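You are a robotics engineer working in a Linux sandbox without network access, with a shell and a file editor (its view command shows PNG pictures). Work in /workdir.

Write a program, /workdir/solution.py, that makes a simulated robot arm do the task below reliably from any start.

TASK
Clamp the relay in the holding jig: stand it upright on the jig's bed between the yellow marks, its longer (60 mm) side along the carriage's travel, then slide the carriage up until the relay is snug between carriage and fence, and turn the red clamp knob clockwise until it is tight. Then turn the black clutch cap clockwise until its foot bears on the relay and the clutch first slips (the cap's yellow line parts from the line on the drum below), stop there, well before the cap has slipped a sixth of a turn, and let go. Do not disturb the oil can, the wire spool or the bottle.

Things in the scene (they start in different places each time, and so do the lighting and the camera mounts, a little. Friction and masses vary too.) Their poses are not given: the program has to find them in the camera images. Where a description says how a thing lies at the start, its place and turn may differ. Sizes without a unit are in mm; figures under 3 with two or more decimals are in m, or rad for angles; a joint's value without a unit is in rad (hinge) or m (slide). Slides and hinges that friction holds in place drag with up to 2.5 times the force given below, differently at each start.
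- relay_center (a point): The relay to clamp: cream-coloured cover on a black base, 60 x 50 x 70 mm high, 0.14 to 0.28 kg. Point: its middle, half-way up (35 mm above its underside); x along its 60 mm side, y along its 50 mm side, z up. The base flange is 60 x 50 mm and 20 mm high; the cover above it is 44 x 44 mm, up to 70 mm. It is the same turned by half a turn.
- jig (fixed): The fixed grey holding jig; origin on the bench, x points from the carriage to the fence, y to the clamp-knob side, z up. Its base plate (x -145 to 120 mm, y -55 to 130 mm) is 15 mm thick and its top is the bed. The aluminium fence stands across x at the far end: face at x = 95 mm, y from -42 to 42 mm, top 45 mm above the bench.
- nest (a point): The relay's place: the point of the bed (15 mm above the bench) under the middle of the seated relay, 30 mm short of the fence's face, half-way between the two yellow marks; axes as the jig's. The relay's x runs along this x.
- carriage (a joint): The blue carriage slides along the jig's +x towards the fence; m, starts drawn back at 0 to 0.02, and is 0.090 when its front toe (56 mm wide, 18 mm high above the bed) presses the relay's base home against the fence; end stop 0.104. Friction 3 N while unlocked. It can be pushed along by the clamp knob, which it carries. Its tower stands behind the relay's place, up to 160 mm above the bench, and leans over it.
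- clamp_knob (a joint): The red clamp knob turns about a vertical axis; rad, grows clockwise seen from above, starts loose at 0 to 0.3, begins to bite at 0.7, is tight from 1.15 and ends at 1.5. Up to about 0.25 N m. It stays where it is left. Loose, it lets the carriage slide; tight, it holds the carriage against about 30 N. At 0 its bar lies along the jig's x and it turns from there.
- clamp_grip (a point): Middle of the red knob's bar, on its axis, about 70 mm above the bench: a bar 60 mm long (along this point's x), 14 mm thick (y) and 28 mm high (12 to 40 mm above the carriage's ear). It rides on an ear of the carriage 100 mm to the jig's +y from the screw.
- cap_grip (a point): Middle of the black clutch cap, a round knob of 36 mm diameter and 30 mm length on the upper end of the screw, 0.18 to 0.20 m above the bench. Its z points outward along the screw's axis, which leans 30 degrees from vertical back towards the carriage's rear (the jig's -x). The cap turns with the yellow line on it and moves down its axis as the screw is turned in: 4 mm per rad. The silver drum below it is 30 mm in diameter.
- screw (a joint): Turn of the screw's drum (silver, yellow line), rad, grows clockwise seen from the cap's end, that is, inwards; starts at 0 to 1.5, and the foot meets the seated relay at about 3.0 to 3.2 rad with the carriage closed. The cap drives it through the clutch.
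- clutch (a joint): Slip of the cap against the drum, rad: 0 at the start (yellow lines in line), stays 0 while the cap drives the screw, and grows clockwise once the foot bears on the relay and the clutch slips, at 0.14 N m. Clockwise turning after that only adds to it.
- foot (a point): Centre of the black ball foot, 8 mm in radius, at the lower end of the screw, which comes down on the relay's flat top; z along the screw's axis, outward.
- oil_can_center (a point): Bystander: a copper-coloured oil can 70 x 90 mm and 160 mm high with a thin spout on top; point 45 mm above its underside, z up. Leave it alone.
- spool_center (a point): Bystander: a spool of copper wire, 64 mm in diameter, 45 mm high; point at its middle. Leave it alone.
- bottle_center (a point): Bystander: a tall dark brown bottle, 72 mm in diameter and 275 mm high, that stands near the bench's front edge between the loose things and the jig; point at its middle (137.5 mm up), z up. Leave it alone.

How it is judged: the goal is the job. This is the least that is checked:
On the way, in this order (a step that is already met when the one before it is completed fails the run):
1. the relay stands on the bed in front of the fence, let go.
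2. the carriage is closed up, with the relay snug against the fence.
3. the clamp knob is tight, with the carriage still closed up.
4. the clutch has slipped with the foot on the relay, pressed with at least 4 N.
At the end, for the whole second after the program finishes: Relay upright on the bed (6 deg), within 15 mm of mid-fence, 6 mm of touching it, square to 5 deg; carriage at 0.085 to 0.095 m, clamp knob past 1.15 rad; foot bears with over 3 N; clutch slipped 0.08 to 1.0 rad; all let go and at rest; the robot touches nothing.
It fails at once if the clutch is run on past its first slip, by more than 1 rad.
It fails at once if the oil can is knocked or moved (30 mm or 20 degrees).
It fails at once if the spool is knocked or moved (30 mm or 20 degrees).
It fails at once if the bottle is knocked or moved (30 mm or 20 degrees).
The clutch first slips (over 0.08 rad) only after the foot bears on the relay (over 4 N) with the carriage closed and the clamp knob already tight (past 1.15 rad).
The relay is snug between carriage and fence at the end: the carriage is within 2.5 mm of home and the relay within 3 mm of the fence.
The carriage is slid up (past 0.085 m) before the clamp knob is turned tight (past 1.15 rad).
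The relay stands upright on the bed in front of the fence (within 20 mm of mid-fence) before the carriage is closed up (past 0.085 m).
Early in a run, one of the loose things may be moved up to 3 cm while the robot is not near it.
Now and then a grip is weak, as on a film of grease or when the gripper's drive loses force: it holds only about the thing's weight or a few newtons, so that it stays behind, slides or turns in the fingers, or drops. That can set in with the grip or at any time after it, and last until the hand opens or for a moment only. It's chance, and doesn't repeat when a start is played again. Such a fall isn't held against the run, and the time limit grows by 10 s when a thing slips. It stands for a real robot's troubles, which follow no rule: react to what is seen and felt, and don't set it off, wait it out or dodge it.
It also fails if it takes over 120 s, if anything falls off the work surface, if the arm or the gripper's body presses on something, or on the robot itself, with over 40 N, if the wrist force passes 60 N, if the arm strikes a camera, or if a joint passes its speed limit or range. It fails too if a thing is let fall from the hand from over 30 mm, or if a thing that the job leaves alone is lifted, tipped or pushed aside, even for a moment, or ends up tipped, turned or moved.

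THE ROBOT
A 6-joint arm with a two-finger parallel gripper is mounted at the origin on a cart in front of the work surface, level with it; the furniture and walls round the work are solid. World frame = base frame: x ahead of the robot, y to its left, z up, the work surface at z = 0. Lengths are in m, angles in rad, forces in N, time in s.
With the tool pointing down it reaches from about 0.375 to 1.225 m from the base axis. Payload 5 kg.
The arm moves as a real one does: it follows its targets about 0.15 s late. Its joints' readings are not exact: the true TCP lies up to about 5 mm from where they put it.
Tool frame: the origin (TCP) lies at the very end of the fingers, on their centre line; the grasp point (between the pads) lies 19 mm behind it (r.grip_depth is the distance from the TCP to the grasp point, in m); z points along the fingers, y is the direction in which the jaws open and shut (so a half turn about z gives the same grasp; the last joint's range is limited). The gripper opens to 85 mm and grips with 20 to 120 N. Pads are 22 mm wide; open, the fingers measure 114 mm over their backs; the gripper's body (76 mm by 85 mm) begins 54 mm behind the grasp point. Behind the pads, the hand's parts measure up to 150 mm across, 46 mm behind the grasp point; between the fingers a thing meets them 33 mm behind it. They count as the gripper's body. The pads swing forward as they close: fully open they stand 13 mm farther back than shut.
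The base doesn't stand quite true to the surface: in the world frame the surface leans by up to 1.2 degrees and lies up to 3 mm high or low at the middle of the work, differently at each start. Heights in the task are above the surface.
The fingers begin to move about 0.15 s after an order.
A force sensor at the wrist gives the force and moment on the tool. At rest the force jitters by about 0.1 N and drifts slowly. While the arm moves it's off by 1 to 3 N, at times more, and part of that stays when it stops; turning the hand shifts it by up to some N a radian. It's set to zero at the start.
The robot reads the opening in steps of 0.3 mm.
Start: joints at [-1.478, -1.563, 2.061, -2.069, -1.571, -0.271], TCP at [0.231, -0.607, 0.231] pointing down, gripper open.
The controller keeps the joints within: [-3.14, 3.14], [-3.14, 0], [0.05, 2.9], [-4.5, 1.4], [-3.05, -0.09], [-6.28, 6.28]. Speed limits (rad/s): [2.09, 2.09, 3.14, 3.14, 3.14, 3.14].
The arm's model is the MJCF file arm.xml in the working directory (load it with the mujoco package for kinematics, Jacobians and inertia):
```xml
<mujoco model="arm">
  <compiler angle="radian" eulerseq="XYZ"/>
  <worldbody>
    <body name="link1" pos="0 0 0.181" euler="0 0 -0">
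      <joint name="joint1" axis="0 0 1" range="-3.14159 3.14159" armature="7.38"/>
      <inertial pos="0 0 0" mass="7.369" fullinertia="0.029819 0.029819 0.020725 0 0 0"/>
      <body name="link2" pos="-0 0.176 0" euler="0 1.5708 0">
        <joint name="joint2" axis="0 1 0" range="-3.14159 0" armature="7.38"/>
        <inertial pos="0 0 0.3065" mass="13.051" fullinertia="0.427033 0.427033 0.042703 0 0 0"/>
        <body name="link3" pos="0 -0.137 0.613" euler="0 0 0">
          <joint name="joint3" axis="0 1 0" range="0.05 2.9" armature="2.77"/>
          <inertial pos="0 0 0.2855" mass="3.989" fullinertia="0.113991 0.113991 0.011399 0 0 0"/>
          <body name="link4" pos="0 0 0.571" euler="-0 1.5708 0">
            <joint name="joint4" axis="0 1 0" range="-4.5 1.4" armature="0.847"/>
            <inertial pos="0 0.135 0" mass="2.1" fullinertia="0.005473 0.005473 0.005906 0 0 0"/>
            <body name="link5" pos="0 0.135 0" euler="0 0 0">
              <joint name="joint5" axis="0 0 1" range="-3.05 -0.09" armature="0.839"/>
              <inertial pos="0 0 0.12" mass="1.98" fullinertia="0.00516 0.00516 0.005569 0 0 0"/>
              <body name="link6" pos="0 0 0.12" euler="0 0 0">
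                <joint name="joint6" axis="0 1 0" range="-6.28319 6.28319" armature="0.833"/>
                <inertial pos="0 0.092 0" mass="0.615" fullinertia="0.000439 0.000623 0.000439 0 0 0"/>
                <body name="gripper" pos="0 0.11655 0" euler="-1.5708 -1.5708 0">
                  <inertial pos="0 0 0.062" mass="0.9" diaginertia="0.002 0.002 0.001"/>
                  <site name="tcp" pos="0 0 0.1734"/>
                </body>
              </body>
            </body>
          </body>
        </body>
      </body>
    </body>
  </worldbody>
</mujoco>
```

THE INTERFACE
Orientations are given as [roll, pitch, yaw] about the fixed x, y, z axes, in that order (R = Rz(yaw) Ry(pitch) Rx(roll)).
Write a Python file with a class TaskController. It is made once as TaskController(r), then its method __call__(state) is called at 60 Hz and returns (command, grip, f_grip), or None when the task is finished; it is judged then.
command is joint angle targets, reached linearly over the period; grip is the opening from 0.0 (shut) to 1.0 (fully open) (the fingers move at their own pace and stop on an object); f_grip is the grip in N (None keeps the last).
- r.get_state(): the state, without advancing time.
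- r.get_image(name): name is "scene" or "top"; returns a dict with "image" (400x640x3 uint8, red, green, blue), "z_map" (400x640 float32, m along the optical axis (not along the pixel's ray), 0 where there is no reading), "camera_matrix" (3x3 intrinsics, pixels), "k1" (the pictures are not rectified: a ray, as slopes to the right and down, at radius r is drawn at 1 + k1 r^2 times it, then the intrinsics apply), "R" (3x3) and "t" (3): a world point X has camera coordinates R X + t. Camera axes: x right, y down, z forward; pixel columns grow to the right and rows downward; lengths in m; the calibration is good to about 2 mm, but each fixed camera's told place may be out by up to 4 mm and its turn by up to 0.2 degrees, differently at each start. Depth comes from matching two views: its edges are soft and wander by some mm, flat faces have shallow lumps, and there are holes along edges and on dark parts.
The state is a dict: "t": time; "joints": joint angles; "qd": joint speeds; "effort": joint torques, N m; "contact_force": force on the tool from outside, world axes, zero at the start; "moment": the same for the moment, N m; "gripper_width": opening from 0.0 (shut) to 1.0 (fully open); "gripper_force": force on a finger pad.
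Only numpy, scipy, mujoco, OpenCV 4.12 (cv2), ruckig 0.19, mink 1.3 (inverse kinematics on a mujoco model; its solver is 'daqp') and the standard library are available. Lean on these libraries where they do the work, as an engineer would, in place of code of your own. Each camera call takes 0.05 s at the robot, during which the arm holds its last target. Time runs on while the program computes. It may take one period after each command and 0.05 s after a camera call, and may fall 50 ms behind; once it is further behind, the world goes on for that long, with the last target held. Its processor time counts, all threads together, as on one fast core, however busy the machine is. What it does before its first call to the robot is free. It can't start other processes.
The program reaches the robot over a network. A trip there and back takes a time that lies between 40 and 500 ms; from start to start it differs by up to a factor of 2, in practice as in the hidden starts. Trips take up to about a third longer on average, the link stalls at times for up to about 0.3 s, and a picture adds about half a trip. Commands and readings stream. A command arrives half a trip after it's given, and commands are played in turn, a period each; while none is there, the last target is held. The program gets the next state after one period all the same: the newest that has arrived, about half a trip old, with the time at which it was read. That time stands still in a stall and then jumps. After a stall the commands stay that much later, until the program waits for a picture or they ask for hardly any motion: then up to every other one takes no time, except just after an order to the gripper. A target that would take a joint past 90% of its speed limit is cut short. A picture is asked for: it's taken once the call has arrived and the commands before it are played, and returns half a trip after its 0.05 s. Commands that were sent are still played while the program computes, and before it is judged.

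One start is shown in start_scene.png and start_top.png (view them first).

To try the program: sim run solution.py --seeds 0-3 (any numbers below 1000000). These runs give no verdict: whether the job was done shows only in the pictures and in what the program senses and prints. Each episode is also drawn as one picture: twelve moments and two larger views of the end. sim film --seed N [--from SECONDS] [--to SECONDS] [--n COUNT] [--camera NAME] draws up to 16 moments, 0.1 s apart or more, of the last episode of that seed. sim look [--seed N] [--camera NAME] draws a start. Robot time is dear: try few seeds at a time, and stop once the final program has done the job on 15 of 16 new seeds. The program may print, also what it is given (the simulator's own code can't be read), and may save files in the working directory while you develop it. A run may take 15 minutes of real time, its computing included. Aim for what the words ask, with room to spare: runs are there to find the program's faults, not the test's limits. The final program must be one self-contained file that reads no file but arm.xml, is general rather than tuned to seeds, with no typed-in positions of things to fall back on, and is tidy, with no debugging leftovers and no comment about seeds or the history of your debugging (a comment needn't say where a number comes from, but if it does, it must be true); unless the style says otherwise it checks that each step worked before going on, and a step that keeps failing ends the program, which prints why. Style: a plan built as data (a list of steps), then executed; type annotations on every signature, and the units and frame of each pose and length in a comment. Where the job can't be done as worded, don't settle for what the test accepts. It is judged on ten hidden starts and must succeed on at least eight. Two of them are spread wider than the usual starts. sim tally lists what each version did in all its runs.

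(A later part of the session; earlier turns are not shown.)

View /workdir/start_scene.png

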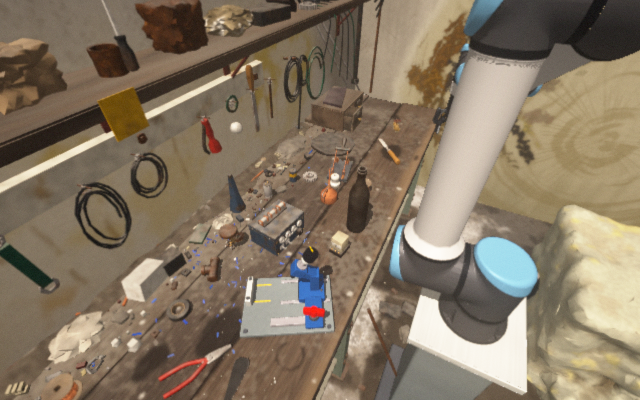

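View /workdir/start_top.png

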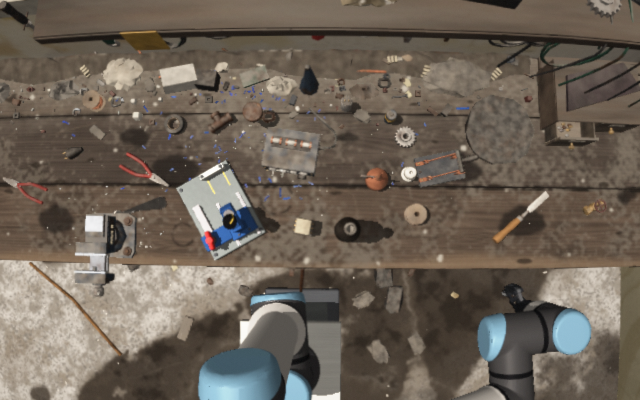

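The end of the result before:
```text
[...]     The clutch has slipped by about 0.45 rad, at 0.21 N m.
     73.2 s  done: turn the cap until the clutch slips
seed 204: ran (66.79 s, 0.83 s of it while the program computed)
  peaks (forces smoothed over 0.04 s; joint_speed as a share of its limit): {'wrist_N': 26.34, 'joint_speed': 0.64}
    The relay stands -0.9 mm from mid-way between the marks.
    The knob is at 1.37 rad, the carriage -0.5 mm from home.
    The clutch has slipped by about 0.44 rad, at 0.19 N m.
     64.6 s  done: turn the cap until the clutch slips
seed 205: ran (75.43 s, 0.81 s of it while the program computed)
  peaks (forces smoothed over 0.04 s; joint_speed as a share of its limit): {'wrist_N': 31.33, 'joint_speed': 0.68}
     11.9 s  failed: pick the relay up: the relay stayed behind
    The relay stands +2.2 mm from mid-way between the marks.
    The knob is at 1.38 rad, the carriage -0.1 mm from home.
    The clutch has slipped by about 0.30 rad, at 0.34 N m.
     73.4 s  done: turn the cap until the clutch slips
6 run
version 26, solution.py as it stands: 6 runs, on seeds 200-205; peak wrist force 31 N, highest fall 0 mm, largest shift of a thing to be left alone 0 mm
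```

```bash
cd /workdir && for s in 202 203 205; do sim film --seed $s --from 3.5 --to 18.5 --n 16 --camera top; done; sim film --seed 201 --from 6 --to 28 --n 16; sim film --seed 202 --from 9 --to 12.5 --n 8; grep -A12 'seed 20[1235]: ran' f4.txt | grep -v peaks
```

```text
picture: /workdir/pics/part_11_202.png
picture: /workdir/pics/part_12_203.png
picture: /workdir/pics/part_13_205.png
picture: /workdir/pics/part_14_201.png
picture: /workdir/pics/part_15_202.png
seed 201: ran (80.74 s, 0.88 s of it while the program computed)
  printed:
      1.3 s  done: survey the bench
      4.2 s  done: approach the relay
      7.1 s  done: find the relay
      7.2 s  done: have the relay upright
     20.1 s  failed: pick the relay up: the grip is weak or askew
     24.3 s  done: find the relay
     24.3 s  done: have the relay upright
     28.7 s  done: pick the relay up
     32.5 s  done: carry the relay to the jig
    The relay stands +2.7 mm from mid-way between the marks.
--
seed 202: ran (71.45 s, 0.82 s of it while the program computed)
  printed:
      1.4 s  done: survey the bench
      4.1 s  done: approach the relay
      6.8 s  done: find the relay
      6.8 s  done: have the relay upright
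     11.4 s  failed: pick the relay up: the relay stayed behind
     15.6 s  done: find the relay
     15.6 s  done: have the relay upright
     19.9 s  done: pick the relay up
     24.2 s  done: carry the relay to the jig
    The relay stands +0.5 mm from mid-way between the marks.
--
seed 203: ran (75.13 s, 1.3 s of it while the program computed)
  printed:
      1.1 s  done: survey the bench
      5.5 s  done: approach the relay
      8.0 s  done: find the relay
      8.0 s  done: have the relay upright
     12.6 s  failed: pick the relay up: the relay stayed behind
     16.5 s  done: find the relay
     16.6 s  done: have the relay upright
     20.7 s  done: pick the relay up
     24.3 s  done: carry the relay to the jig
    The relay stands +1.0 mm from mid-way between the marks.
--
seed 205: ran (75.43 s, 0.81 s of it while the program computed)
  printed:
      1.3 s  done: survey the bench
      4.4 s  done: approach the relay
      7.2 s  done: find the relay
      7.2 s  done: have the relay upright
     11.9 s  failed: pick the relay up: the relay stayed behind
     16.2 s  done: find the relay
     16.2 s  done: have the relay upright
     20.6 s  done: pick the relay up
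     24.1 s  done: carry the relay to the jig
    The relay stands +2.2 mm from mid-way between the marks.
```

View /workdir/pics/part_11_202.png

View /workdir/pics/part_15_202.png

View /workdir/pics/part_14_201.png

```bash
cd /workdir && cp dev.py dev_c.py && echo "del PLAN[5:]" >> dev_c.py && sim run dev_c.py --seeds 202,203,205 | grep -v 'carry\|survey\|have\|peaks\|drawn'
```

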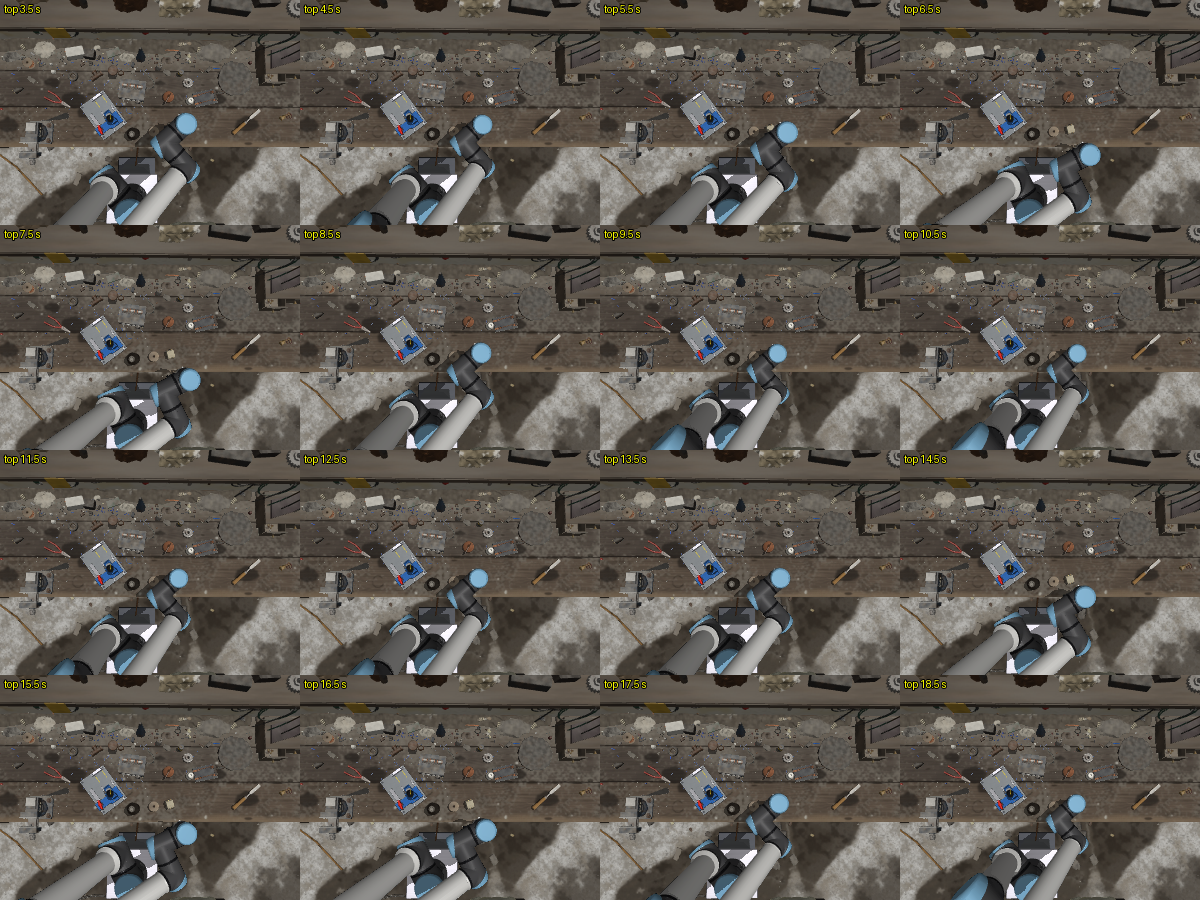

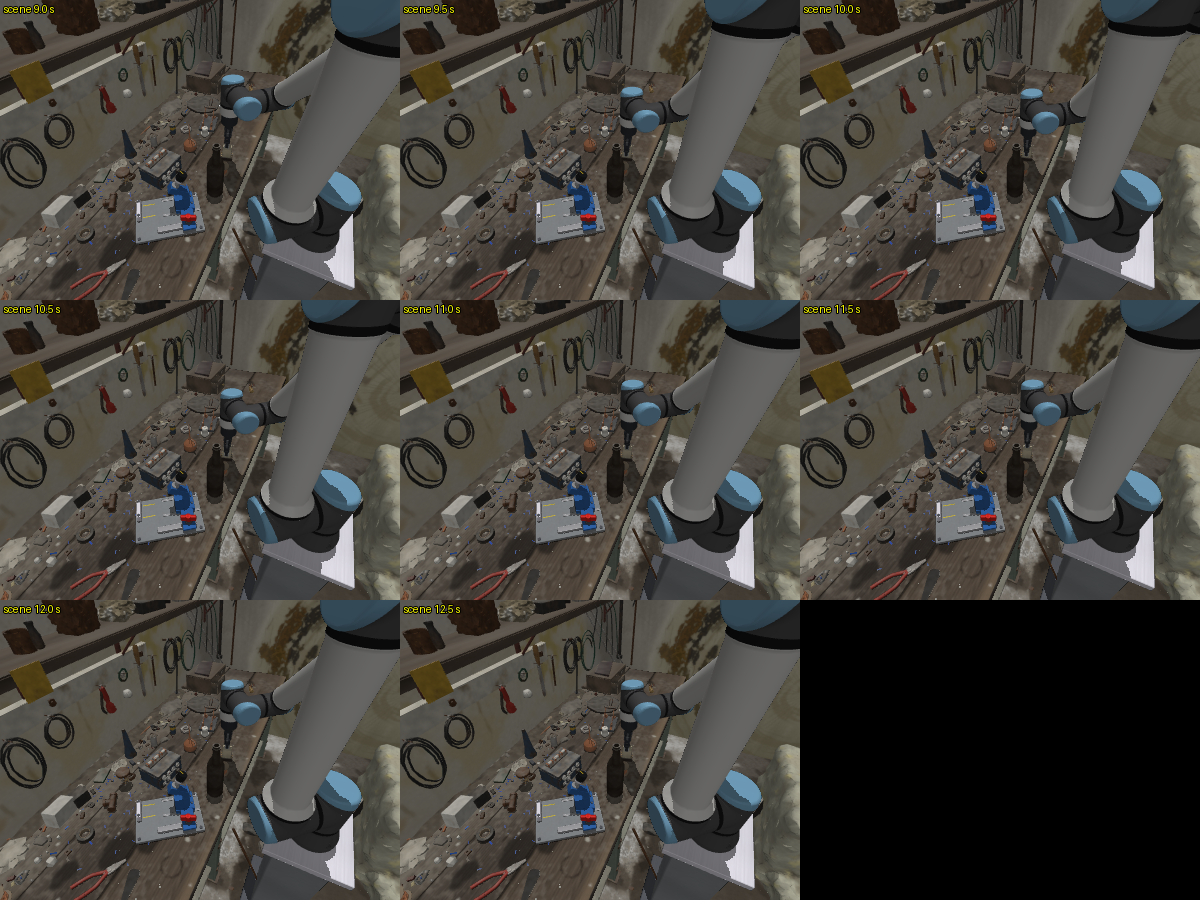

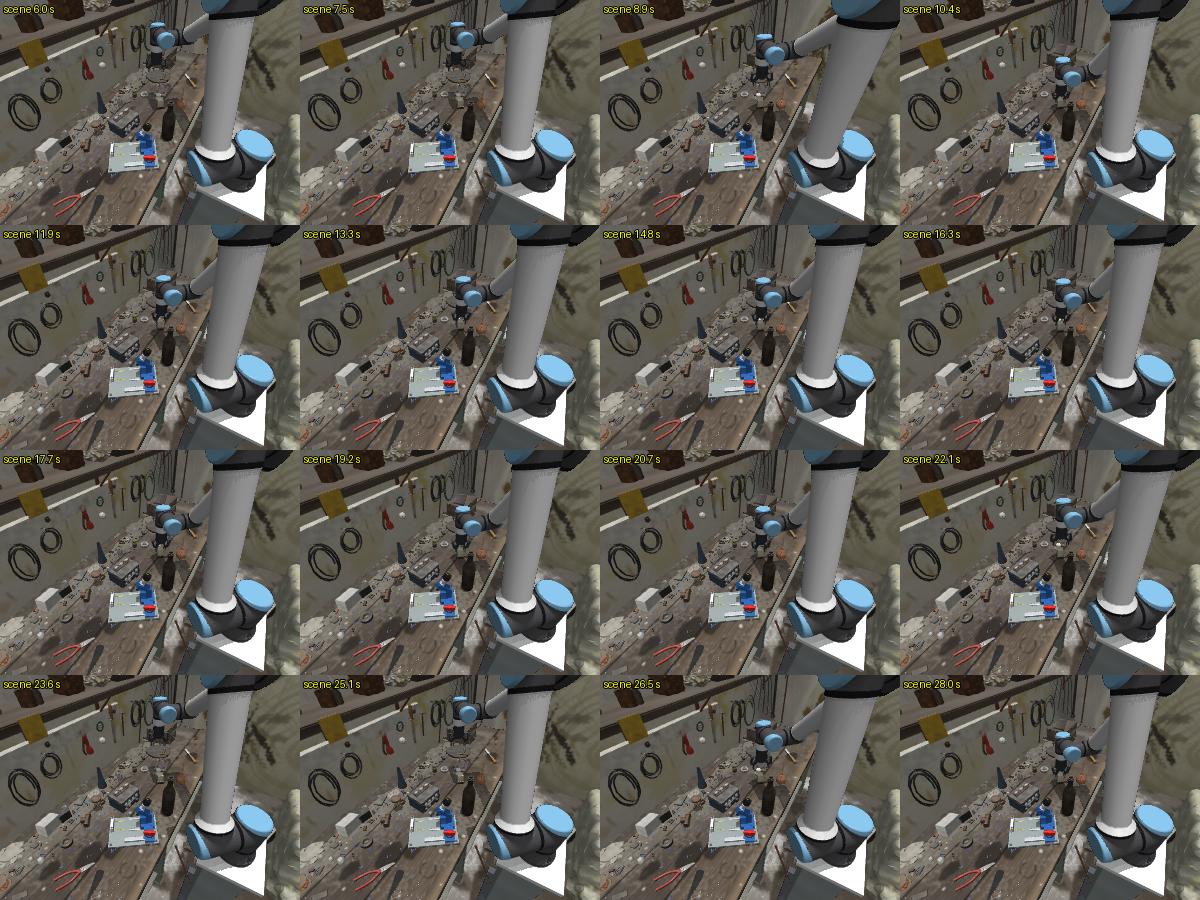

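```text
seed 202: ran (12.77 s, 0.53 s of it while the program computed)
  printed:
    data/e865782871.pkl
      4.1 s  done: approach the relay
      6.8 s  done: find the relay
    grasp Grasp(height=0.055, lean=0.0, opening=0.085, along=0.0) 0.027645678120733628 Relay(base=array([-0.341, -0.252,  0.   ]), yaw=-0.3835046921173131, lying=False)
     11.1 s  done: pick the relay up
seed 203: ran (13.82 s, 0.51 s of it while the program computed)
  printed:
    data/e694511399.pkl
      5.5 s  done: approach the relay
      8.0 s  done: find the relay
    grasp Grasp(height=0.055, lean=0.0, opening=0.085, along=0.0) 0.01873970982288648 Relay(base=array([-0.2205, -0.2006,  0.    ]), yaw=-0.8339683033239678, lying=False)
     12.3 s  done: pick the relay up
seed 205: ran (13.19 s, 0.46 s of it while the program computed)
  printed:
    data/e788792456.pkl
      4.4 s  done: approach the relay
      7.1 s  done: find the relay
    grasp Grasp(height=0.055, lean=0.0, opening=0.085, along=0.0) 0.015230524681230706 Relay(base=array([-0.191 , -0.2986,  0.    ]), yaw=-0.8876570491026392, lying=False)
     11.5 s  done: pick the relay up
3 run
```

```bash
cd /workdir && md5sum solution.py; sim run solution.py --seeds 206-210 2>&1 | tee f5.txt | grep -v 'done: \(survey\|approach\|find\|have\|pick\|carry\|slide\|tighten\|stand\)\|drawn\|printed'; sim tally | tail -1
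```

```text
a0a2ae190f24057026662f0f1179494c  solution.py
seed 206: ran (61.39 s, 0.94 s of it while the program computed)
  peaks (forces smoothed over 0.04 s; joint_speed as a share of its limit): {'wrist_N': 27.21, 'joint_speed': 0.65}
    The relay stands -0.5 mm from mid-way between the marks.
    The knob is at 1.36 rad, the carriage +0.3 mm from home.
    The clutch has slipped by about 0.40 rad, at 0.26 N m.
     59.6 s  done: turn the cap until the clutch slips
seed 207: ran (62.05 s, 0.58 s of it while the program computed)
  peaks (forces smoothed over 0.04 s; joint_speed as a share of its limit): {'wrist_N': 26.24, 'joint_speed': 0.7}
    The relay stands +0.2 mm from mid-way between the marks.
    The knob is at 1.38 rad, the carriage +1.2 mm from home.
    The clutch has slipped by about 0.41 rad, at 0.18 N m.
     60.1 s  done: turn the cap until the clutch slips
seed 208: ran (68.42 s, 0.64 s of it while the program computed)
  peaks (forces smoothed over 0.04 s; joint_speed as a share of its limit): {'wrist_N': 24.34, 'joint_speed': 0.68}
    The relay stands +1.3 mm from mid-way between the marks.
    The knob is at 1.35 rad, the carriage -0.2 mm from home.
    The clutch has slipped by about 0.33 rad, at 0.31 N m.
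     66.2 s  done: turn the cap until the clutch slips
seed 209: ran (62.67 s, 0.71 s of it while the program computed)
  peaks (forces smoothed over 0.04 s; joint_speed as a share of its limit): {'wrist_N': 28.66, 'joint_speed': 0.76}
    The relay stands -0.0 mm from mid-way between the marks.
    The knob is at 1.35 rad, the carriage -0.9 mm from home.
    The clutch has slipped by about 0.41 rad, at 0.13 N m.
     60.7 s  done: turn the cap until the clutch slips
seed 210: ran (67.48 s, 0.69 s of it while the program computed)
  peaks (forces smoothed over 0.04 s; joint_speed as a share of its limit): {'wrist_N': 27.36, 'joint_speed': 0.72}
    The relay stands +0.6 mm from mid-way between the marks.
    The knob is at 1.36 rad, the carriage +0.2 mm from home.
    The clutch has slipped by about 0.41 rad, at 0.17 N m.
     65.3 s  done: turn the cap until the clutch slips
5 run
version 27, dev_c.py: 3 runs, on seeds 202-203,205; peak wrist force 11 N, highest fall 0 mm, largest shift of a thing to be left alone 0 mm
```

```bash
cd /workdir && sim run solution.py --seeds 211-215 2>&1 | tee f6.txt | grep -v 'done: \(survey\|approach\|find\|have\|pick\|carry\|slide\|tighten\|stand\)\|drawn\|printed'; sim tally; python - <<'E'
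import cv2,numpy as np,re
fs=[m for f in('f4','f5','f6') for m in re.findall(r'picture: (\S+)',open(f'/workdir/{f}.txt').read())]
T=[]
for f in fs:
    im=cv2.imread(f);c=im[675:,600:][170:420,150:400];c=cv2.resize(c,(330,330),interpolation=cv2.INTER_CUBIC);cv2.putText(c,f[-7:-4],(4,18),0,.6,(0,255,255),2);T.append(c)
cv2.imwrite('/workdir/a.png',np.vstack([np.hstack(T[i:i+4]) for i in range(0,16,4)]))
E
```

View /workdir/a.png

```text
seed 211: ran (75.28 s, 0.88 s of it while the program computed)
  peaks (forces smoothed over 0.04 s; joint_speed as a share of its limit): {'wrist_N': 29.33, 'joint_speed': 0.67}
    The relay stands -0.1 mm from mid-way between the marks.
    The knob is at 1.36 rad, the carriage +1.2 mm from home.
    The clutch has slipped by about 0.34 rad, at 0.29 N m.
     73.1 s  done: turn the cap until the clutch slips
seed 212: ran (64.88 s, 0.57 s of it while the program computed)
  peaks (forces smoothed over 0.04 s; joint_speed as a share of its limit): {'wrist_N': 26.36, 'joint_speed': 0.7}
    The relay stands +1.0 mm from mid-way between the marks.
    The knob is at 1.34 rad, the carriage -0.0 mm from home.
    The clutch has slipped by about 0.47 rad, at 0.31 N m.
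     62.9 s  done: turn the cap until the clutch slips
seed 213: ran (62.4 s, 0.74 s of it while the program computed)
  peaks (forces smoothed over 0.04 s; joint_speed as a share of its limit): {'wrist_N': 30.16, 'joint_speed': 0.65}
    The relay stands +1.6 mm from mid-way between the marks.
    The knob is at 1.37 rad, the carriage -1.2 mm from home.
    The clutch has slipped by about 0.34 rad, at 0.32 N m.
     60.4 s  done: turn the cap until the clutch slips
seed 214: ran (60.58 s, 0.63 s of it while the program computed)
  peaks (forces smoothed over 0.04 s; joint_speed as a share of its limit): {'wrist_N': 27.49, 'joint_speed': 0.7}
    The relay stands +0.1 mm from mid-way between the marks.
    The knob is at 1.37 rad, the carriage +0.2 mm from home.
    The clutch has slipped by about 0.34 rad, at 0.26 N m.
     58.7 s  done: turn the cap until the clutch slips
seed 215: ran (65.91 s, 0.69 s of it while the program computed)
  peaks (forces smoothed over 0.04 s; joint_speed as a share of its limit): {'wrist_N': 25.44, 'joint_speed': 0.7}
    The relay stands -0.0 mm from mid-way between the marks.
    The knob is at 1.37 rad, the carriage +0.9 mm from home.
    The clutch has slipped by about 0.53 rad, at 0.28 N m.
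     64.0 s  done: turn the cap until the clutch slips
5 run
versions 1-15: 36 runs
version 16, dev_b.py: 1 runs, on seeds 20; peak wrist force 28 N, highest fall 0 mm, largest shift of a thing to be left alone 0 mm
version 17, dev_b.py: 1 runs, on seeds 20; peak wrist force 29 N, highest fall 0 mm, largest shift of a thing to be left alone 0 mm
version 18, solution.py: 4 runs, on seeds 100-103; peak wrist force 32 N, highest fall 0 mm, largest shift of a thing to be left alone 0 mm
version 19, dev_c.py: 1 runs, on seeds 103; peak wrist force 27 N, highest fall 0 mm, largest shift of a thing to be left alone 0 mm
version 20, solution.py: 4 runs, on seeds 104-107; peak wrist force 27 N, highest fall 0 mm, largest shift of a thing to be left alone 2 mm
version 21, solution.py: 10 runs, on seeds 108-117; peak wrist force 31 N, highest fall 0 mm, largest shift of a thing to be left alone 0 mm
version 22, dev_c.py: 1 runs, on seeds 105; peak wrist force 10 N, highest fall 0 mm, largest shift of a thing to be left alone 0 mm
version 23, dev_c.py: 1 runs, on seeds 104; peak wrist force 10 N, highest fall 0 mm, largest shift of a thing to be left alone 0 mm
version 24, dev_c.py: 2 runs, on seeds 106-107; peak wrist force 8 N, highest fall 0 mm, largest shift of a thing to be left alone 0 mm
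version 25, dev.py: 1 runs, on seeds 105; peak wrist force 26 N, highest fall 0 mm, largest shift of a thing to be left alone 0 mm
version 26, solution.py as it stands: 16 runs, on seeds 200-215; peak wrist force 31 N, highest fall 0 mm, largest shift of a thing to be left alone 0 mm
version 27, dev_c.py: 3 runs, on seeds 202-203,205; peak wrist force 11 N, highest fall 0 mm, largest shift of a thing to be left alone 0 mm
```

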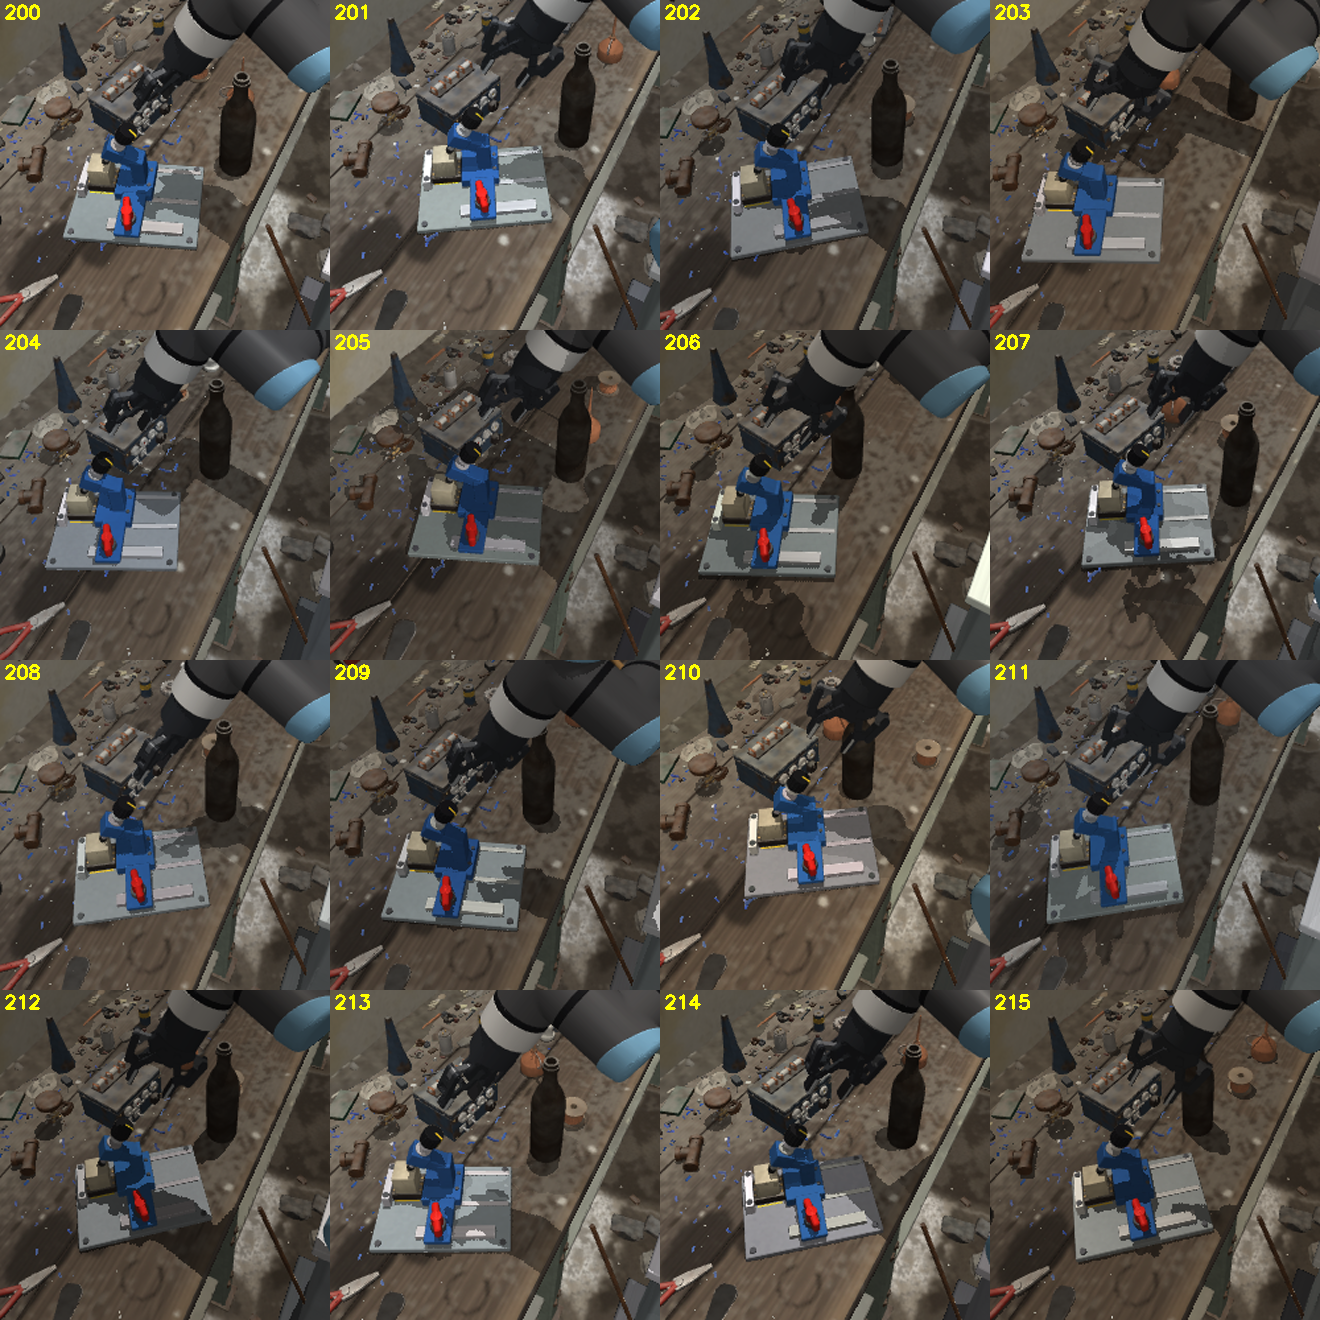

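```bash
cd /workdir && mkdir -p dev_files && for f in *; do case $f in solution.py|arm.xml|start_scene.png|start_top.png|pics|dev_files) ;; *) mv "$f" dev_files/;; esac; done; ls; md5sum solution.py; grep -n -i 'seed\|DBG\|#DEV\|open(' solution.py; grep -n 'print(' solution.py; wc -l solution.py
```

```text
arm.xml
dev_files
pics
solution.py
start_scene.png
start_top.png
a0a2ae190f24057026662f0f1179494c  solution.py
1242:        print(f"The relay stands {y * 1e3:+.1f} mm from mid-way between the marks.")
1314:        print(f"The knob is at {self.knob.angle:.2f} rad, "
1363:        print(f"The clutch has slipped by about {slip:.2f} rad, at {self.clutch.peak:.2f} N m.")
1409:            print(f"{job.hand.state['t']:5.1f} s  failed: {step.name}: {failure}")
1417:            print(f"{job.hand.state['t']:5.1f} s  done: {step.name}")
1437:            print(f"Giving up: {failure}")
1439 solution.py
```

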